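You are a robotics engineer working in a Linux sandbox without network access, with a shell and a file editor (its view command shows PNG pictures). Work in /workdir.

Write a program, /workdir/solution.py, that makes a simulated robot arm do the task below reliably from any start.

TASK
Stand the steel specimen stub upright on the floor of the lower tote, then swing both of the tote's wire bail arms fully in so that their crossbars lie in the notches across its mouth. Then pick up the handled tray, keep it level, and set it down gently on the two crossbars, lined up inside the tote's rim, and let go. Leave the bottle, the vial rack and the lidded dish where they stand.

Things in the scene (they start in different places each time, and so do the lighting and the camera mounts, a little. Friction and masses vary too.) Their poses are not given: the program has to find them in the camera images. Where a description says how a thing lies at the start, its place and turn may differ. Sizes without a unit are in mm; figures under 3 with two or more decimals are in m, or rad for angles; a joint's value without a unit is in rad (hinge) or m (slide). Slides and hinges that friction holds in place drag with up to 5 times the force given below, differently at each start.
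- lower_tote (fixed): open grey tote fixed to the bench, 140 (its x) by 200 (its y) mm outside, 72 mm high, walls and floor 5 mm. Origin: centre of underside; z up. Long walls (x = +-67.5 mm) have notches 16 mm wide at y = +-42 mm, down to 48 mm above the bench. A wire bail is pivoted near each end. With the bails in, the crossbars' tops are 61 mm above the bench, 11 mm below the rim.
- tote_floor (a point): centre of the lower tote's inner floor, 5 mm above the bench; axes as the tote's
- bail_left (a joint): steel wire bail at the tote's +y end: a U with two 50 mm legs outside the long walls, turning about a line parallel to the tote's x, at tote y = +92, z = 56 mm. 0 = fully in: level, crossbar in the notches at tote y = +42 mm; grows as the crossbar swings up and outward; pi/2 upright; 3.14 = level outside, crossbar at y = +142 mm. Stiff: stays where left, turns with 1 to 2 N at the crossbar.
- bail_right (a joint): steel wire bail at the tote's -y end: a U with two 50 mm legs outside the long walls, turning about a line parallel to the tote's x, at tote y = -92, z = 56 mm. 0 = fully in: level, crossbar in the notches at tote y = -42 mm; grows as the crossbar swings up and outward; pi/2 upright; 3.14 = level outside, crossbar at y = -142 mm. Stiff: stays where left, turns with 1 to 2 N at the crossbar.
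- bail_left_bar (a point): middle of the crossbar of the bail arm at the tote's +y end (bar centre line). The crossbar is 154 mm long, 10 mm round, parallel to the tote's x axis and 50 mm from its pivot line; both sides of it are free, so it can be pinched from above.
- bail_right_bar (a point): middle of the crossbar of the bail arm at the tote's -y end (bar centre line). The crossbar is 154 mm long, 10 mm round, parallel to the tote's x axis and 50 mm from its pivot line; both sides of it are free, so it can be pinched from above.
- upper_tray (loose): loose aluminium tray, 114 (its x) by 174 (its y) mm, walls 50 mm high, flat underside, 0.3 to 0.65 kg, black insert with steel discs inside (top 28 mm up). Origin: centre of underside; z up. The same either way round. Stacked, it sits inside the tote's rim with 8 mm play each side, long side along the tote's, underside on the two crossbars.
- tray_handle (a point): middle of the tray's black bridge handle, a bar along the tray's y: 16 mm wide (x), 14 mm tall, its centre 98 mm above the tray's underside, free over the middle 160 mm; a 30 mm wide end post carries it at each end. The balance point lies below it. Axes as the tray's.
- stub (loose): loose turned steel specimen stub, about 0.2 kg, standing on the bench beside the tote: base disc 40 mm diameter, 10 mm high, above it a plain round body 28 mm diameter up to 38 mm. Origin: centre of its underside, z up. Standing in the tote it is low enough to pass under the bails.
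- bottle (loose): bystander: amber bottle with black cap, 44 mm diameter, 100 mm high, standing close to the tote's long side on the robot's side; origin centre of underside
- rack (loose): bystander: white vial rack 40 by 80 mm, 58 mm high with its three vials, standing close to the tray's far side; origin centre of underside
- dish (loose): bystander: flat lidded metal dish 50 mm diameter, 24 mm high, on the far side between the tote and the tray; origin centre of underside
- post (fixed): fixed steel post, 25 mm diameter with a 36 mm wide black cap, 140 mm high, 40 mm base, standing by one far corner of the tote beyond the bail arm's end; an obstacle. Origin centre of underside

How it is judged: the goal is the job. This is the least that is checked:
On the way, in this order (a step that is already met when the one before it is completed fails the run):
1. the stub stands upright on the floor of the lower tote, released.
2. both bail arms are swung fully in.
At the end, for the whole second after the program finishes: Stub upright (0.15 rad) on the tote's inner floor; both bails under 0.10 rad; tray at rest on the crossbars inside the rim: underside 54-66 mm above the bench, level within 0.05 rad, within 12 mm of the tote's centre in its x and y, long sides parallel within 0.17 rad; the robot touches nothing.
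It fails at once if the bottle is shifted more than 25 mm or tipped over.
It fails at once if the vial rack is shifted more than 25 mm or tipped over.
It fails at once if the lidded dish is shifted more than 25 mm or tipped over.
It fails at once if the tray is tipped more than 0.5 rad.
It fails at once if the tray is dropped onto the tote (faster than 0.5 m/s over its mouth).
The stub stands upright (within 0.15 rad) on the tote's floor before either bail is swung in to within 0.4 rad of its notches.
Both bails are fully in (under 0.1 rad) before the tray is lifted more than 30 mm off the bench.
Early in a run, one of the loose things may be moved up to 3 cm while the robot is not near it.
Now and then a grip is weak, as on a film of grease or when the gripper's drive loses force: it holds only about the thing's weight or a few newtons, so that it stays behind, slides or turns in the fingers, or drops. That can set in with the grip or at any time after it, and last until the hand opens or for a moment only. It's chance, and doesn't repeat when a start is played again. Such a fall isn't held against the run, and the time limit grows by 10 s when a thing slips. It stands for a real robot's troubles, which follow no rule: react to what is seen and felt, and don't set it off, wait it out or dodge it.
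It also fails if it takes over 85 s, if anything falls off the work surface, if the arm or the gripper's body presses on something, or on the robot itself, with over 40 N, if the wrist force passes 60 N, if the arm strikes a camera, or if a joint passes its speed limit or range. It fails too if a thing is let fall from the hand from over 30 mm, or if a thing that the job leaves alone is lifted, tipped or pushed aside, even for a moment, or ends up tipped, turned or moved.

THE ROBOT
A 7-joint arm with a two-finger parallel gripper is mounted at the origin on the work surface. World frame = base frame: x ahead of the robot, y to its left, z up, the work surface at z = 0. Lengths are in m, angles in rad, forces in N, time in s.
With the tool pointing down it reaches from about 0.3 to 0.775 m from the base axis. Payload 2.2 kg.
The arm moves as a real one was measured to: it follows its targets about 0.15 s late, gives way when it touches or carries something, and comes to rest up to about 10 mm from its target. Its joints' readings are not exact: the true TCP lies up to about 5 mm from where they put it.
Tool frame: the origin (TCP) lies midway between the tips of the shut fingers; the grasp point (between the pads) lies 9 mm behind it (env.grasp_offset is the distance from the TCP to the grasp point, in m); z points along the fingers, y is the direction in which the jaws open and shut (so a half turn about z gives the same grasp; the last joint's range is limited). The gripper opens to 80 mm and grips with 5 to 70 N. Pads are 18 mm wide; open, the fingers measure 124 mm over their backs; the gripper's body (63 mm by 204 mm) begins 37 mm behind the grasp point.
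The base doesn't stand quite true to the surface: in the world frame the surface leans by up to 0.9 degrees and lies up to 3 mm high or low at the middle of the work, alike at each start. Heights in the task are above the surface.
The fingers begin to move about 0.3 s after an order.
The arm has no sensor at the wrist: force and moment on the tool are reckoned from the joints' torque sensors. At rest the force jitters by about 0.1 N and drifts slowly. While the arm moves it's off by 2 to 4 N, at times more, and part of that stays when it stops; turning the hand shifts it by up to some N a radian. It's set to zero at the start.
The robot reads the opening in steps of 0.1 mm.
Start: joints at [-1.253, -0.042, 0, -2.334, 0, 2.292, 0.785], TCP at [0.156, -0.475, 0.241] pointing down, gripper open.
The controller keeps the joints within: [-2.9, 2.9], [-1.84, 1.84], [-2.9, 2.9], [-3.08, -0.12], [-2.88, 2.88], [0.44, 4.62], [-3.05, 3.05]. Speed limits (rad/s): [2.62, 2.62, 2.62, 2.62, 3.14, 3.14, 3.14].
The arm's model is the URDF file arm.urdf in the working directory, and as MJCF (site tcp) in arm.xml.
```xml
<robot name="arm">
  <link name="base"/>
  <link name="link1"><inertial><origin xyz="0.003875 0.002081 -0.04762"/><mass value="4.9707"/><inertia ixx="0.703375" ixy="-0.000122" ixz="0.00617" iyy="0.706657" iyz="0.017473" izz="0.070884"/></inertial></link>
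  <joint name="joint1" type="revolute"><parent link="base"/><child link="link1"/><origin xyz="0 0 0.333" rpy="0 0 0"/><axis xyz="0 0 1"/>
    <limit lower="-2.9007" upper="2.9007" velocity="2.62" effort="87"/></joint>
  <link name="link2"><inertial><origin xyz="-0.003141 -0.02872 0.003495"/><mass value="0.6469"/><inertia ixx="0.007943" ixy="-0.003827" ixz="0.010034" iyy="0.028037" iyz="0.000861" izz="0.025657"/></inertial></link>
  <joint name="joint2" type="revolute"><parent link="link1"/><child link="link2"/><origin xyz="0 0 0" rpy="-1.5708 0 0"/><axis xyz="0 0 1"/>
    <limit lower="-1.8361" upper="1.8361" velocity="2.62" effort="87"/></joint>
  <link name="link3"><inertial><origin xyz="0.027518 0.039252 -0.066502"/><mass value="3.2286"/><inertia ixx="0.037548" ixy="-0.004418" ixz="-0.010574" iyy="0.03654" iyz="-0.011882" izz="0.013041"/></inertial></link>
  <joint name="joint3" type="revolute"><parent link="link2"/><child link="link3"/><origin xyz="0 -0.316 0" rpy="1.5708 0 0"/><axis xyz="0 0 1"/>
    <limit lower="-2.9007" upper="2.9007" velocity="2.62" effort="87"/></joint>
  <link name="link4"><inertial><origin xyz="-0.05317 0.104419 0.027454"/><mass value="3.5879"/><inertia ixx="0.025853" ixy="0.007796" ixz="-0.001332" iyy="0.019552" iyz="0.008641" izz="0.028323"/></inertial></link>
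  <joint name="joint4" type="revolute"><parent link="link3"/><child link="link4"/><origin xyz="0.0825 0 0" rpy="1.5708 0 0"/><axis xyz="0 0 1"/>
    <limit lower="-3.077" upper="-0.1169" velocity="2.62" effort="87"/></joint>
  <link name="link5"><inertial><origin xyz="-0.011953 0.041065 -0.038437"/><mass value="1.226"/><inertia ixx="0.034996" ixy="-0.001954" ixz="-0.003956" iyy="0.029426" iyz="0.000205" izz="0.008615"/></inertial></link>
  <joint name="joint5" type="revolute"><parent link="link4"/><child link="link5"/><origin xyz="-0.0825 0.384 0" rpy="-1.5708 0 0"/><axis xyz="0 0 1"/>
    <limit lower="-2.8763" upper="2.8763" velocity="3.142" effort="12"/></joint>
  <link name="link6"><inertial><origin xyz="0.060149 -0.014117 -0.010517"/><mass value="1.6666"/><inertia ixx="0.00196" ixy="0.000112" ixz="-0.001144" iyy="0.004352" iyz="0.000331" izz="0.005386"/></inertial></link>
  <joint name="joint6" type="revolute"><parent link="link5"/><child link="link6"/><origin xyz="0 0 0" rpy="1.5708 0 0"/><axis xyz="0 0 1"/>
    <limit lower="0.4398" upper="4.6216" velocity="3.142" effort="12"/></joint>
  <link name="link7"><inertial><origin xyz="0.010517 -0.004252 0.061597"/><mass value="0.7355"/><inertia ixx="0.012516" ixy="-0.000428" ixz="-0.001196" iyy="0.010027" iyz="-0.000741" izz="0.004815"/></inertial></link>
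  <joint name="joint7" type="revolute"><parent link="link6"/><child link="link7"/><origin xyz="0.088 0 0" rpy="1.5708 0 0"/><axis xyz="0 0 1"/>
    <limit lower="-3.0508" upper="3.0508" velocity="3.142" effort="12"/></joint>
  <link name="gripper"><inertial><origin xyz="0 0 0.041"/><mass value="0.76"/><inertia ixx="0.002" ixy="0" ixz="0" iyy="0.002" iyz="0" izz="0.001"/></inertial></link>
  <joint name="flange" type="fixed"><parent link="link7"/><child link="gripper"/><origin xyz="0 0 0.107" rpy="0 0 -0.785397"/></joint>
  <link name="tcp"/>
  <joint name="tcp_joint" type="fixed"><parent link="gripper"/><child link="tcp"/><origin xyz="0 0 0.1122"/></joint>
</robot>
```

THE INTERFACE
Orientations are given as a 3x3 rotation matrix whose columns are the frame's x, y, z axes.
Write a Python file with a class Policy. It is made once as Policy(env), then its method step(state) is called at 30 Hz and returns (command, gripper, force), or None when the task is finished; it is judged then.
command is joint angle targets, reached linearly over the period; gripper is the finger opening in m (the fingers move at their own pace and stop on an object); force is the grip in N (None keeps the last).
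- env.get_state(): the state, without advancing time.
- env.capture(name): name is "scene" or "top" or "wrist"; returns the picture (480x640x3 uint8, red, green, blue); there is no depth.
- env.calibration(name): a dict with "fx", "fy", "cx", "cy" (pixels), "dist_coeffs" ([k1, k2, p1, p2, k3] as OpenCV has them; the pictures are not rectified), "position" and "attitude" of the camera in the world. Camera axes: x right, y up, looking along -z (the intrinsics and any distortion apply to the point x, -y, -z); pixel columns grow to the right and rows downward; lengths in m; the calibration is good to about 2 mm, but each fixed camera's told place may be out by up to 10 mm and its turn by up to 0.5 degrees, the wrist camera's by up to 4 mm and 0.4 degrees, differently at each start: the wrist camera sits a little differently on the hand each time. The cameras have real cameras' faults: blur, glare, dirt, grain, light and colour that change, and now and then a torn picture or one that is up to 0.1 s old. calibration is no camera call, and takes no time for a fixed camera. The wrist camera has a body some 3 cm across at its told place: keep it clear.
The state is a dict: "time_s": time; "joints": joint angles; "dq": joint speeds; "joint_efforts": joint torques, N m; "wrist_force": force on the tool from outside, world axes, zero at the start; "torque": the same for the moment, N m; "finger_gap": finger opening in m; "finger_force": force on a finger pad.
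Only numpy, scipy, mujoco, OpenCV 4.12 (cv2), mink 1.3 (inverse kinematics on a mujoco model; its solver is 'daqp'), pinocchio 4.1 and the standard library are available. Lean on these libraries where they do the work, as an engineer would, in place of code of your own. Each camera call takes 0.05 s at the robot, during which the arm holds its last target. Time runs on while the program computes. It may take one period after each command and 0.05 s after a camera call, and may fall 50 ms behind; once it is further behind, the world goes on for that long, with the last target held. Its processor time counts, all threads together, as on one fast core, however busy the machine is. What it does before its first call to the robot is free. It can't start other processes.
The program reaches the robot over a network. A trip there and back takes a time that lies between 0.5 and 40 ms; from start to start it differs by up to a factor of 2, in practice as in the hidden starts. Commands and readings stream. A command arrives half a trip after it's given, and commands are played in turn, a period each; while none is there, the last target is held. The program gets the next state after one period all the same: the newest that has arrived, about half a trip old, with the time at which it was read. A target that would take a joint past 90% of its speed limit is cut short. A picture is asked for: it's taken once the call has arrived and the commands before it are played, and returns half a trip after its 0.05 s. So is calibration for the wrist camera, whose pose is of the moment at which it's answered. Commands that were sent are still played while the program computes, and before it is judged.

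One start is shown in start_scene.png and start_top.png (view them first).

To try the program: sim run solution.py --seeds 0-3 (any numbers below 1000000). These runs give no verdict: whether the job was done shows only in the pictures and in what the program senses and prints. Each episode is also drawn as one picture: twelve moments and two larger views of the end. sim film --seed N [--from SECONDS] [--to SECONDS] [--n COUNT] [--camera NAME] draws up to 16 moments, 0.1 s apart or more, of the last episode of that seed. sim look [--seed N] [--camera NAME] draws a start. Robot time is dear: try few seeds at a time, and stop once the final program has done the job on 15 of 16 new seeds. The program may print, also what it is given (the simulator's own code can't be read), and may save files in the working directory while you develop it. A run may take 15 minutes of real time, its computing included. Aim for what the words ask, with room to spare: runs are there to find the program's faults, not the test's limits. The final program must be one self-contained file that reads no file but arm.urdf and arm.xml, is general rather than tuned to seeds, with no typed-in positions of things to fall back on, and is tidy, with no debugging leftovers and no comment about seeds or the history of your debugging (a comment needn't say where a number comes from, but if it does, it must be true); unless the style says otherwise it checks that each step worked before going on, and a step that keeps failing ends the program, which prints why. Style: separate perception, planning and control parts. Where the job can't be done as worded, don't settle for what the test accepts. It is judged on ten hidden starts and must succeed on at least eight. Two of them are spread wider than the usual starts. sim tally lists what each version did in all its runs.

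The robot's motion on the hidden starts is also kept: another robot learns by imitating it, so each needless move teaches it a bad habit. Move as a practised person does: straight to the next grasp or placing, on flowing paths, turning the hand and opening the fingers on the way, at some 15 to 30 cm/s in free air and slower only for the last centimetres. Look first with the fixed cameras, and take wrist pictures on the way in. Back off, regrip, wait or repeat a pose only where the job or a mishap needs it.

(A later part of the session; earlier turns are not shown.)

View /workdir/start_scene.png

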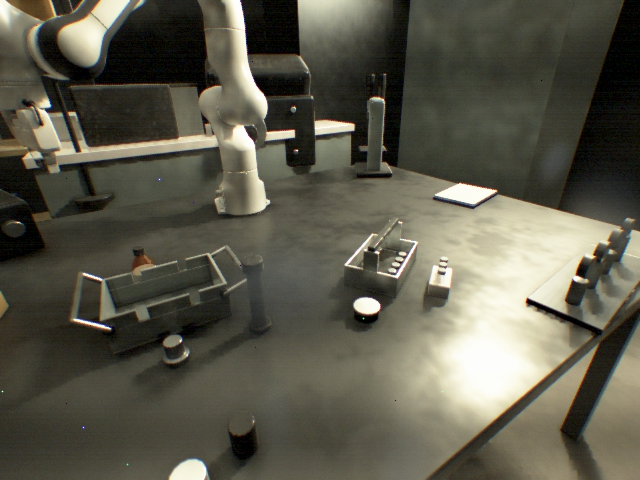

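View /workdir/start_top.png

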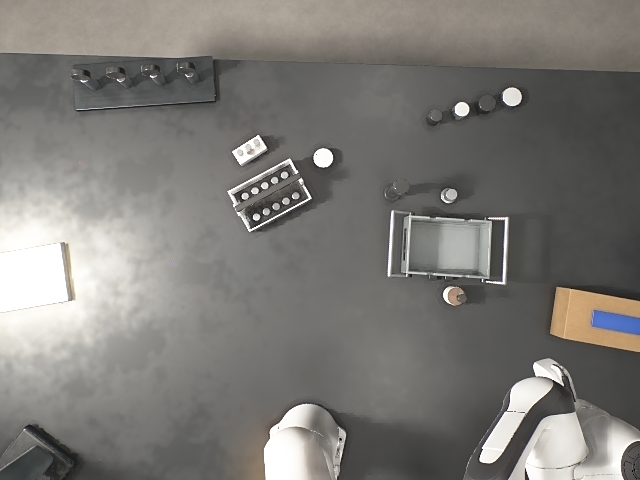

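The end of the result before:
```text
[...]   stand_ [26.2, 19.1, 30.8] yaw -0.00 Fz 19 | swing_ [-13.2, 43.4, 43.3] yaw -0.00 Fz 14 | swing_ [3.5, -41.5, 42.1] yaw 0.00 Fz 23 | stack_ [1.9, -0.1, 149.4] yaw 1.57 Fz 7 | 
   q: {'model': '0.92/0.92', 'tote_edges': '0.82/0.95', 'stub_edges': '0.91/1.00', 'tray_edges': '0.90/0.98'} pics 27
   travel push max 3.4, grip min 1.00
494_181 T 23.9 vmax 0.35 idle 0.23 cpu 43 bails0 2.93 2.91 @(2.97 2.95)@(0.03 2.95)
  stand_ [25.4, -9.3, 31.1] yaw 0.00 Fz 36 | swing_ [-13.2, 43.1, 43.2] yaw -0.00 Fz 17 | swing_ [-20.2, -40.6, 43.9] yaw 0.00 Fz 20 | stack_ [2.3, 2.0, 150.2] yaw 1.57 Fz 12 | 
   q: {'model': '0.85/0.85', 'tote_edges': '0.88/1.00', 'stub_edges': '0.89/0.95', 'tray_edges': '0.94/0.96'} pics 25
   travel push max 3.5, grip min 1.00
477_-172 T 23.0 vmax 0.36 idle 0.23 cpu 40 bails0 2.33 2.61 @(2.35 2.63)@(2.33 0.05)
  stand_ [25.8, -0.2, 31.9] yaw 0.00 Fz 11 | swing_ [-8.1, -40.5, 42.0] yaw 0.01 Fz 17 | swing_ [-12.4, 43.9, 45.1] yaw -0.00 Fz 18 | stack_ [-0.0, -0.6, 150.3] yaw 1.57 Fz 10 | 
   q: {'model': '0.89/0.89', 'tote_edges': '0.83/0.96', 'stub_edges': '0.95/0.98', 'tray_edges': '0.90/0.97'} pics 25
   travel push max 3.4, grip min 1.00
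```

```bash
cd /workdir; python dev/an.py 494_181 steps 6.3 8.4 1 | sed 's/cpu.*//; s/  */ /g'; python dev/an.py 557_-123 steps 21.3 22.9 2 | sed 's/cpu.*//; s/  */ /g'; python dev/an.py 557_-123 fits 17 30; python -c "
import cv2,numpy as np
cv2.imwrite('m0.png',np.vstack([cv2.imread(f'pics/film_{n}.png')[675:] for n in('35_1','35_2','35_3','36_5')]))"
```

View /workdir/m0.png

```text
6.32 stand_stub/set_down [ 64. -9.6 126.9] err [-1.3 1.1 2.7 2.4 4.1 -1.4] F [-0.4 -2.5 -0.5] gap 26.3 40.0 
6.35 stand_stub/set_down [ 55.5 -9.6 125.4] err [-1.9 0.9 1.9 2.4 4.4 -1.6] F [-0.1 -2.7 -0.4] gap 26.3 40.0 
6.44 stand_stub/set_down [ 37.6 -9.8 119.6] err [-4. 0.6 -0.3 2.2 4.7 -1.8] F [-0.5 -0.8 -0.9] gap 26.3 40.0 
6.47 stand_stub/set_down [ 32.3 -9.9 116.8] err [-5.1 0.5 -0.8 2.2 4.7 -1.8] F [-0.6 -1.7 -1.4] gap 26.3 40.0 
6.51 stand_stub/set_down [ 28. -10. 114.1] err [-5.2 0.4 -1.1 2.2 4.4 -1.7] F [ 0.2 -1.3 -0.8] gap 26.3 40.0 
6.54 stand_stub/set_down [ 25.1 -10. 111.3] err [-5. 0.3 -0.8 2.1 3.6 -1.3] F [-0.4 -2. -0.4] gap 26.3 40.0 
6.58 stand_stub/set_down [ 23.3 -10.1 108. ] err [-4.6 0.1 -0.4 2.1 2.6 -0.9] F [-1.4 -2.4 -0. ] gap 26.3 40.0 
6.61 stand_stub/set_down [ 22.5 -10.2 104.3] err [-4. -0. -0.1 1.9 1.8 -0.6] F [-1.5 -2.7 -1.1] gap 26.3 40.0 
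6.64 stand_stub/set_down [ 22.3 -10.9 99.9] err [-3.3 -0.1 0.1 1.8 1.2 -0.3] F [ 0.1 -3.8 -0.3] gap 26.3 40.0 
6.73 stand_stub/set_down [ 22.7 -10.7 86.1] err [-2.5 0. -0.5 1.7 -0.1 0.3] F [-0.5 -4.2 0. ] gap 26.3 40.0 
6.77 stand_stub/set_down [ 23. -10.5 80.4] err [-2.1 0.2 -1.1 1.7 0.1 0.2] F [-0.4 -3.3 -0.2] gap 26.3 40.0 
6.80 stand_stub/set_down [ 23.4 -10.4 75.1] err [-1.7 0.3 -1.5 1.7 0.8 -0.1] F [-0.3 -3.7 -0.9] gap 26.3 40.0 
6.83 stand_stub/set_down [ 23.8 -10.2 70. ] err [-1.2 0.5 -1.6 1.7 0.9 -0.2] F [-0.6 -3.4 -1.4] gap 26.3 40.0 
6.87 stand_stub/set_down [ 24.2 -10. 65.1] err [-0.7 0.6 -1.8 1.9 1. -0.2] F [-1.6 -2.8 -1.5] gap 26.3 40.0 
6.90 stand_stub/set_down [24.6 -9.8 60.4] err [-0.4 0.6 -1.9 2. 1.1 -0.2] F [-1.7 -3. -1.8] gap 26.3 40.0 
6.93 stand_stub/set_down [24.9 -9.6 56.1] err [-0.1 0.6 -2. 1.9 1.2 -0.2] F [-1. -2.4 -2. ] gap 26.3 40.0 
6.97 stand_stub/set_down [25.1 -9.5 52.3] err [ 0.1 0.6 -2.1 1.7 1.3 -0.3] F [-0.5 -1.4 -1.8] gap 26.3 40.0 
7.00 stand_stub/set_down [25.3 -9.4 49. ] err [ 0.3 0.5 -2.2 1.5 1.5 -0.4] F [-1.1 -1.8 -2.4] gap 26.3 40.0 
7.03 stand_stub/set_down [25.5 -9.4 46.2] err [ 0.4 0.6 -2.1 1.4 1.6 -0.4] F [-1.4 -2.7 -2.6] gap 26.3 40.0 
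7.07 stand_stub/set_down [25.5 -9.3 44. ] err [ 0.4 0.6 -2. 1.3 1.6 -0.4] F [-1.4 -2.5 -2.2] gap 26.3 40.0 
7.10 stand_stub/set_down [25.5 -9.3 42.2] err [ 0.5 0.6 -1.6 1.3 1.7 -0.5] F [-0.9 -2.8 -1.8] gap 26.3 40.0 
7.13 stand_stub/set_down [25.5 -9.3 40.8] err [ 0.5 0.6 -1.2 1.3 1.6 -0.4] F [-1.1 -3. -1.7] gap 26.3 40.0 
7.17 stand_stub/set_down [25.4 -9.3 39.6] err [ 0.4 0.6 -0.7 1.3 1.6 -0.4] F [-1.4 -3.3 -1.6] gap 26.3 40.0 
7.20 stand_stub/set_down [25.4 -9.4 38.6] err [ 0.4 0.6 -0.2 1.3 1.5 -0.4] F [-1.5 -3.2 -1.4] gap 26.3 40.0 
7.23 stand_stub/set_down [25.3 -9.4 37.8] err [ 0.4 0.6 0.2 1.3 1.4 -0.3] F [-1.3 -3.2 -1.6] gap 26.3 40.0 
7.27 stand_stub/set_down [25.3 -9.4 37.1] err [ 0.3 0.5 0.5 1.3 1.4 -0.3] F [-1.3 -3.8 -1.4] gap 26.3 40.0 
7.30 stand_stub/set_down [25.1 -9.5 36.4] err [ 0.2 0.5 0.9 1.2 1.4 -0.3] F [-1.7 -3.6 -1.6] gap 26.3 40.0 
7.33 stand_stub/set_down [25. -9.5 35.7] err [ 0.1 0.5 1.2 1.2 1.3 -0.3] F [-1.8 -3.4 -1.2] gap 26.3 40.0 
7.37 stand_stub/set_down [24.9 -9.6 34.9] err [-0. 0.4 1.4 1.1 1.3 -0.3] F [-1.6 -3.4 -1.3] gap 26.3 40.0 
7.40 stand_stub/set_down [24.8 -9.6 34.1] err [-0.1 0.4 1.5 1.1 1.2 -0.2] F [-1.3 -3.8 -1.5] gap 26.3 40.0 
7.43 stand_stub/set_down [24.7 -9.7 33.1] err [-0.3 0.4 1.6 1. 1.2 -0.2] F [-1.4 -3.4 -1.3] gap 26.3 40.0 
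7.47 stand_stub/set_down [24.6 -9.7 32. ] err [-0.4 0.3 1.5 1. 1.2 -0.2] F [-1.6 -3.1 -1.2] gap 26.3 40.0 
7.50 stand_stub/let_go [24.5 -9.8 30.9] err [-0.4 0.3 1.4 0.9 1.1 -0.2] F [-13.2 -7.6 35.8] gap 26.3 40.0 
7.53 stand_stub/let_go [25. -9.6 31. ] err [ 0. 0.5 2.5 0.9 -0.5 0.5] F [-2.2 -3.1 2.9] gap 26.3 40.0 
7.57 stand_stub/let_go [25.2 -9.4 31. ] err [ 0.3 0.5 3.5 0.9 -1.2 0.8] F [-2.8 -3.2 4.2] gap 26.3 40.0 
7.60 stand_stub/let_go [25.3 -9.4 30.9] err [ 0.3 0.6 4.4 0.8 -1.5 1. ] F [-3.5 -3.5 6.6] gap 26.3 40.0 
7.63 stand_stub/let_go [25.3 -9.4 31. ] err [ 0.4 0.6 4.7 0.8 -1.6 1.1] F [-4.1 -3.6 6.7] gap 26.3 40.0 
7.67 stand_stub/let_go [25.4 -9.3 31.1] err [ 0.5 0.6 4.5 0.8 -1.8 1.1] F [-2.1 -2.9 1.3] gap 26.3 40.0 
7.70 stand_stub/let_go [25.4 -9.4 31.1] err [ 0.5 0.6 3.8 0.8 -1.8 1.1] F [-2. -3.1 1.2] gap 26.3 40.0 
7.73 stand_stub/let_go [25.4 -9.4 31.1] err [ 0.5 0.6 2.9 0.8 -1.8 1.1] F [-1.4 -2.7 -1. ] gap 26.3 40.0 
7.77 stand_stub/let_go [25.3 -9.4 31.1] err [ 0.4 0.6 2. 0.8 -1.6 1. ] F [-1.3 -2.8 -0.4] gap 26.3 40.0 
7.80 stand_stub/let_go [25.3 -9.4 31. ] err [ 0.4 0.6 1.4 0.8 -1.5 1. ] F [-1.3 -2.7 0.8] gap 26.3 40.0 
7.83 stand_stub/let_go [25.3 -9.4 31. ] err [ 0.4 0.6 1.2 0.7 -1.5 1. ] F [-1.1 -2.6 0.9] gap 27.1 3.0 
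7.87 swing_bail/travel [25.2 -9.4 31. ] err [ 0.3 0.5 1.1 0.8 -1.3 0.9] F [-1.4 -3. -0. ] gap 29.1 0.0 
7.90 swing_bail/travel [25. -9.5 30.8] err [ 0.1 0.5 0.9 0.7 -0.9 0.7] F [-1.8 -2.8 0.1] gap 31.8 0.0 
7.93 swing_bail/travel [24.8 -9.6 30.7] err [-0.1 0.4 0.8 0.7 -0.6 0.6] F [-1.8 -2.8 -0. ] gap 34.8 0.0 
7.97 swing_bail/travel [24.7 -9.7 30.7] err [-0.2 0.4 0.7 0.7 -0.4 0.5] F [-1.5 -2.7 0. ] gap 37.9 0.0 
8.00 swing_bail/travel [24.7 -9.7 30.6] err [-0.3 0.4 0.7 0.7 -0.3 0.5] F [-1.6 -2.6 0.1] gap 41.0 0.0 
8.03 swing_bail/travel [24.7 -9.7 30.6] err [-0.3 0.4 0.5 0.7 -0.3 0.4] F [-1.5 -2.8 0. ] gap 42.5 0.0 
8.07 swing_bail/travel [24.7 -9.7 30.8] err [-0.2 0.4 0.1 0.7 -0.5 0.5] F [-1.6 -2.7 -0.3] gap 43.2 0.0 
8.10 swing_bail/travel [24.9 -9.6 31.2] err [-0.1 0.4 -0.5 0.7 -1. 0.8] F [-1.7 -2.2 -0.9] gap 43.6 0.0 
8.13 swing_bail/travel [25.1 -9.5 32.2] err [ 0.1 0.5 -1.2 0.7 -1.4 0.9] F [-2.1 -2. -1.5] gap 43.8 0.0 
8.17 swing_bail/travel [25.3 -9.4 34. ] err [ 0.3 0.5 -1.9 0.7 -1.7 1.1] F [-2.2 -2.4 -1.7] gap 43.8 0.0 
8.20 swing_bail/travel [25.5 -9.3 36.6] err [ 0.6 0.5 -2.4 0.7 -1.9 1.1] F [-1.9 -2.6 -2.4] gap 44.0 0.0 
8.23 swing_bail/travel [25.8 -9.1 40.3] err [ 0.9 0.3 -2.7 0.6 -2.1 1.2] F [-1.4 -3.3 -2.8] gap 44.0 0.0 
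8.27 swing_bail/travel [26.1 -8.7 44.9] err [ 1.3 -0. -2.8 0.4 -2.2 1.3] F [-1.7 -3. -2.8] gap 44.0 0.0 
8.30 swing_bail/travel [26.2 -7.8 50.3] err [ 1.6 -0.4 -2.5 0.2 -2.3 1.3] F [-0.6 -3.6 -2.5] gap 44.0 0.0 
8.33 swing_bail/travel [26.2 -6.4 56.4] err [ 1.9 -0.7 -2. -0. -2.4 1.4] F [-0.6 -3.5 -1.1] gap 44.0 0.0 
21.33 stack_tray/set_down [ -1.8 8.2 205.8] err [ 0.5 -0.5 0.7 -0.5 -3.2 0.9] F [-0.3 -0.9 -2.7] gap 15.5 65.0 
21.40 stack_tray/set_down [ -0.4 3.5 201.4] err [ 0.2 0.2 1.1 -0.1 -3.2 -0.8] F [-0.1 -1.4 -2.7] gap 15.5 65.0 
21.47 stack_tray/set_down [ 0.5 1.3 194.9] err [ 0.3 0.8 1.2 0.6 -3.2 -1.7] F [-0.6 -1.5 -1.6] gap 15.5 65.0 
21.53 stack_tray/set_down [ 1. 0.9 186.8] err [ 0.6 1.3 0.7 1.4 -3. -1.8] F [ 0.1 -1.1 -1.6] gap 15.5 65.0 
21.60 stack_tray/set_down [ 0.6 1. 177.9] err [ 0.4 1.6 -0.4 2. -2.7 -2. ] F [-0.3 -1.7 -2.5] gap 15.5 65.0 
21.67 stack_tray/set_down [ 0.1 1. 169.8] err [-0.1 1.7 -1.6 2.5 -2.3 -2.3] F [-0.2 -1.2 -2.3] gap 15.5 65.0 
21.73 stack_tray/set_down [ -0.2 0.9 163.9] err [-0.3 1.6 -2.2 2.7 -2. -2.3] F [-0.9 -1.1 -2.5] gap 15.5 65.0 
21.80 stack_tray/set_down [ -0.2 0.8 160.4] err [-0.3 1.5 -1.8 2.7 -1.7 -1.7] F [-0.2 -1.3 -2.7] gap 15.5 65.0 
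21.87 stack_tray/set_down [ -0. 0.6 158.3] err [-0.2 1.2 -0.8 2.5 -1.3 -0.9] F [-0.1 -2.2 -2.9] gap 15.5 65.0 
21.93 stack_tray/set_down [ 0.1 0.4 157.1] err [-0.1 1. 0.3 2.2 -0.9 -0.2] F [ 0. -2.5 -2.5] gap 15.5 65.0 
22.00 stack_tray/set_down [ 0.1 0.2 156.2] err [-0.2 0.8 1.3 1.9 -0.5 0.2] F [ 0.3 -2.7 -2.3] gap 15.5 65.0 
22.07 stack_tray/set_down [ 0. 0.1 154.7] err [-0.2 0.7 1.9 1.6 -0.2 0.4] F [ 0.6 -2.9 -2.6] gap 15.5 65.0 
22.13 stack_tray/set_down [ -0.1 0. 152.7] err [-0.4 0.7 1.8 1.3 0. 0.3] F [ 0.5 -2. -2. ] gap 15.5 65.0 
22.20 stack_tray/set_down [ -0.2 -0. 150.3] err [-0.5 0.7 1.4 1. 0.2 -0. ] F [-0.2 -0.9 -2. ] gap 15.5 65.0 
22.27 stack_tray/set_down [ -0.3 -0.1 147.7] err [-0.5 0.6 0.8 0.8 0.2 -0.3] F [ 0.3 -1.2 -1.6] gap 15.5 65.0 
22.33 stack_tray/set_down [ 0.7 -0.1 146.7] err [0.4 0.4 1.9 0.7 0.2 3.7] F [-0.4 -1.2 1.9] gap 15.5 65.0 
22.40 stack_tray/let_go [ 1.1 -0.2 146.6] err [0.8 0.2 3.8 0.6 0.2 5.7] F [-1.3 -1.4 2.8] gap 15.5 65.0 
22.47 stack_tray/let_go [ 1.4 -0.2 146.3] err [1.1 0.1 5.5 0.5 0.2 7.1] F [-2. -1.6 6.6] gap 15.5 65.0 
22.53 stack_tray/let_go [ 1.5 -0.3 146.4] err [1.2 0.1 5.4 0.5 0.2 7.7] F [-1. -1.9 3.9] gap 15.5 65.0 
22.60 stack_tray/let_go [ 1.5 -0.3 146.6] err [1.2 0. 3.3 0.5 0.2 7.6] F [-0.2 -2.4 -0.1] gap 15.5 65.0 
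22.67 stack_tray/let_go [ 1.2 -0.3 146.5] err [0.9 0.1 1.1 0.5 0.2 6.4] F [-0.4 -2. 1.1] gap 15.5 65.0 
22.73 stack_tray/rise_to [ 0.7 -0.3 146.3] err [0.4 0.2 0.5 0.5 0.2 4.4] F [-0.7 -2.2 0.7] gap 18.3 0.0 
22.80 stack_tray/rise_to [ 0.1 -0.3 146. ] err [-0.1 0.3 0.2 0.5 0.3 2. ] F [-0.4 -2.3 0.8] gap 23.9 0.0 
22.87 stack_tray/rise_to [ -0. -0.3 145.9] err [-0.3 0.4 0.1 0.5 0.3 1.3] F [-0.2 -2.2 0.8] gap 30.4 0.0 
17.06 v19 tote_edges  [ 553.4 -125.3    1.6 -223.3   -7.7   -0.7] vis 0.68 q 0.87 hand [ 539.9  -14.2  166.9 -472. ] sp 0.33 drift 27
17.36 v20 tray_edges  [507.8 214.2  -0.3 223.5  -1.1  -1.1] vis 0.51 q 0.95 hand [ 529.1   65.5  190.6 -785.5] sp 0.26 drift 26
17.66 v21 tray_edges  [509.3 214.6   0.5 221.1   2.9  -1.5] vis 0.86 q 0.89 hand [  519.3   144.3   189.5 -1090.5] sp 0.26 drift 26
17.96 v22 tray_edges  [510.3 213.4   1.  226.3  -3.6  -4. ] vis 0.95 q 0.90 hand [  511.5   205.6   187.9 -1319.7] sp 0.13 drift 13
18.15 v23 tray_edges  [510.9 213.1  -3.4 223.7  -3.5  -3.7] vis 0.96 q 0.90 hand [  509.3   214.9   176.6 -1358.1] sp 0.08 drift 2
20.71 v24 tray_edges  [531.4  43.3 123.3  -1.3 -11.5  -3.7] vis 0.65 q 0.86 hand [  530.6    43.6   209.  -1572.2] sp 0.26 drift 26
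21.00 v25 tray_edges  [ 540.1  -34.6  125.3 -100.9  -11.5   -4. ] vis 0.64 q 0.83 hand [  539.5   -34.3   210.9 -1672.7] sp 0.26 drift 26
23.62 v26 tray_edges  [ 552.4 -126.6   62.2 -220.    -5.8    0.3] vis 0.94 q 0.92 hand [  550.5  -125.7   208.  -1792.1] sp 0.01 drift 0
```

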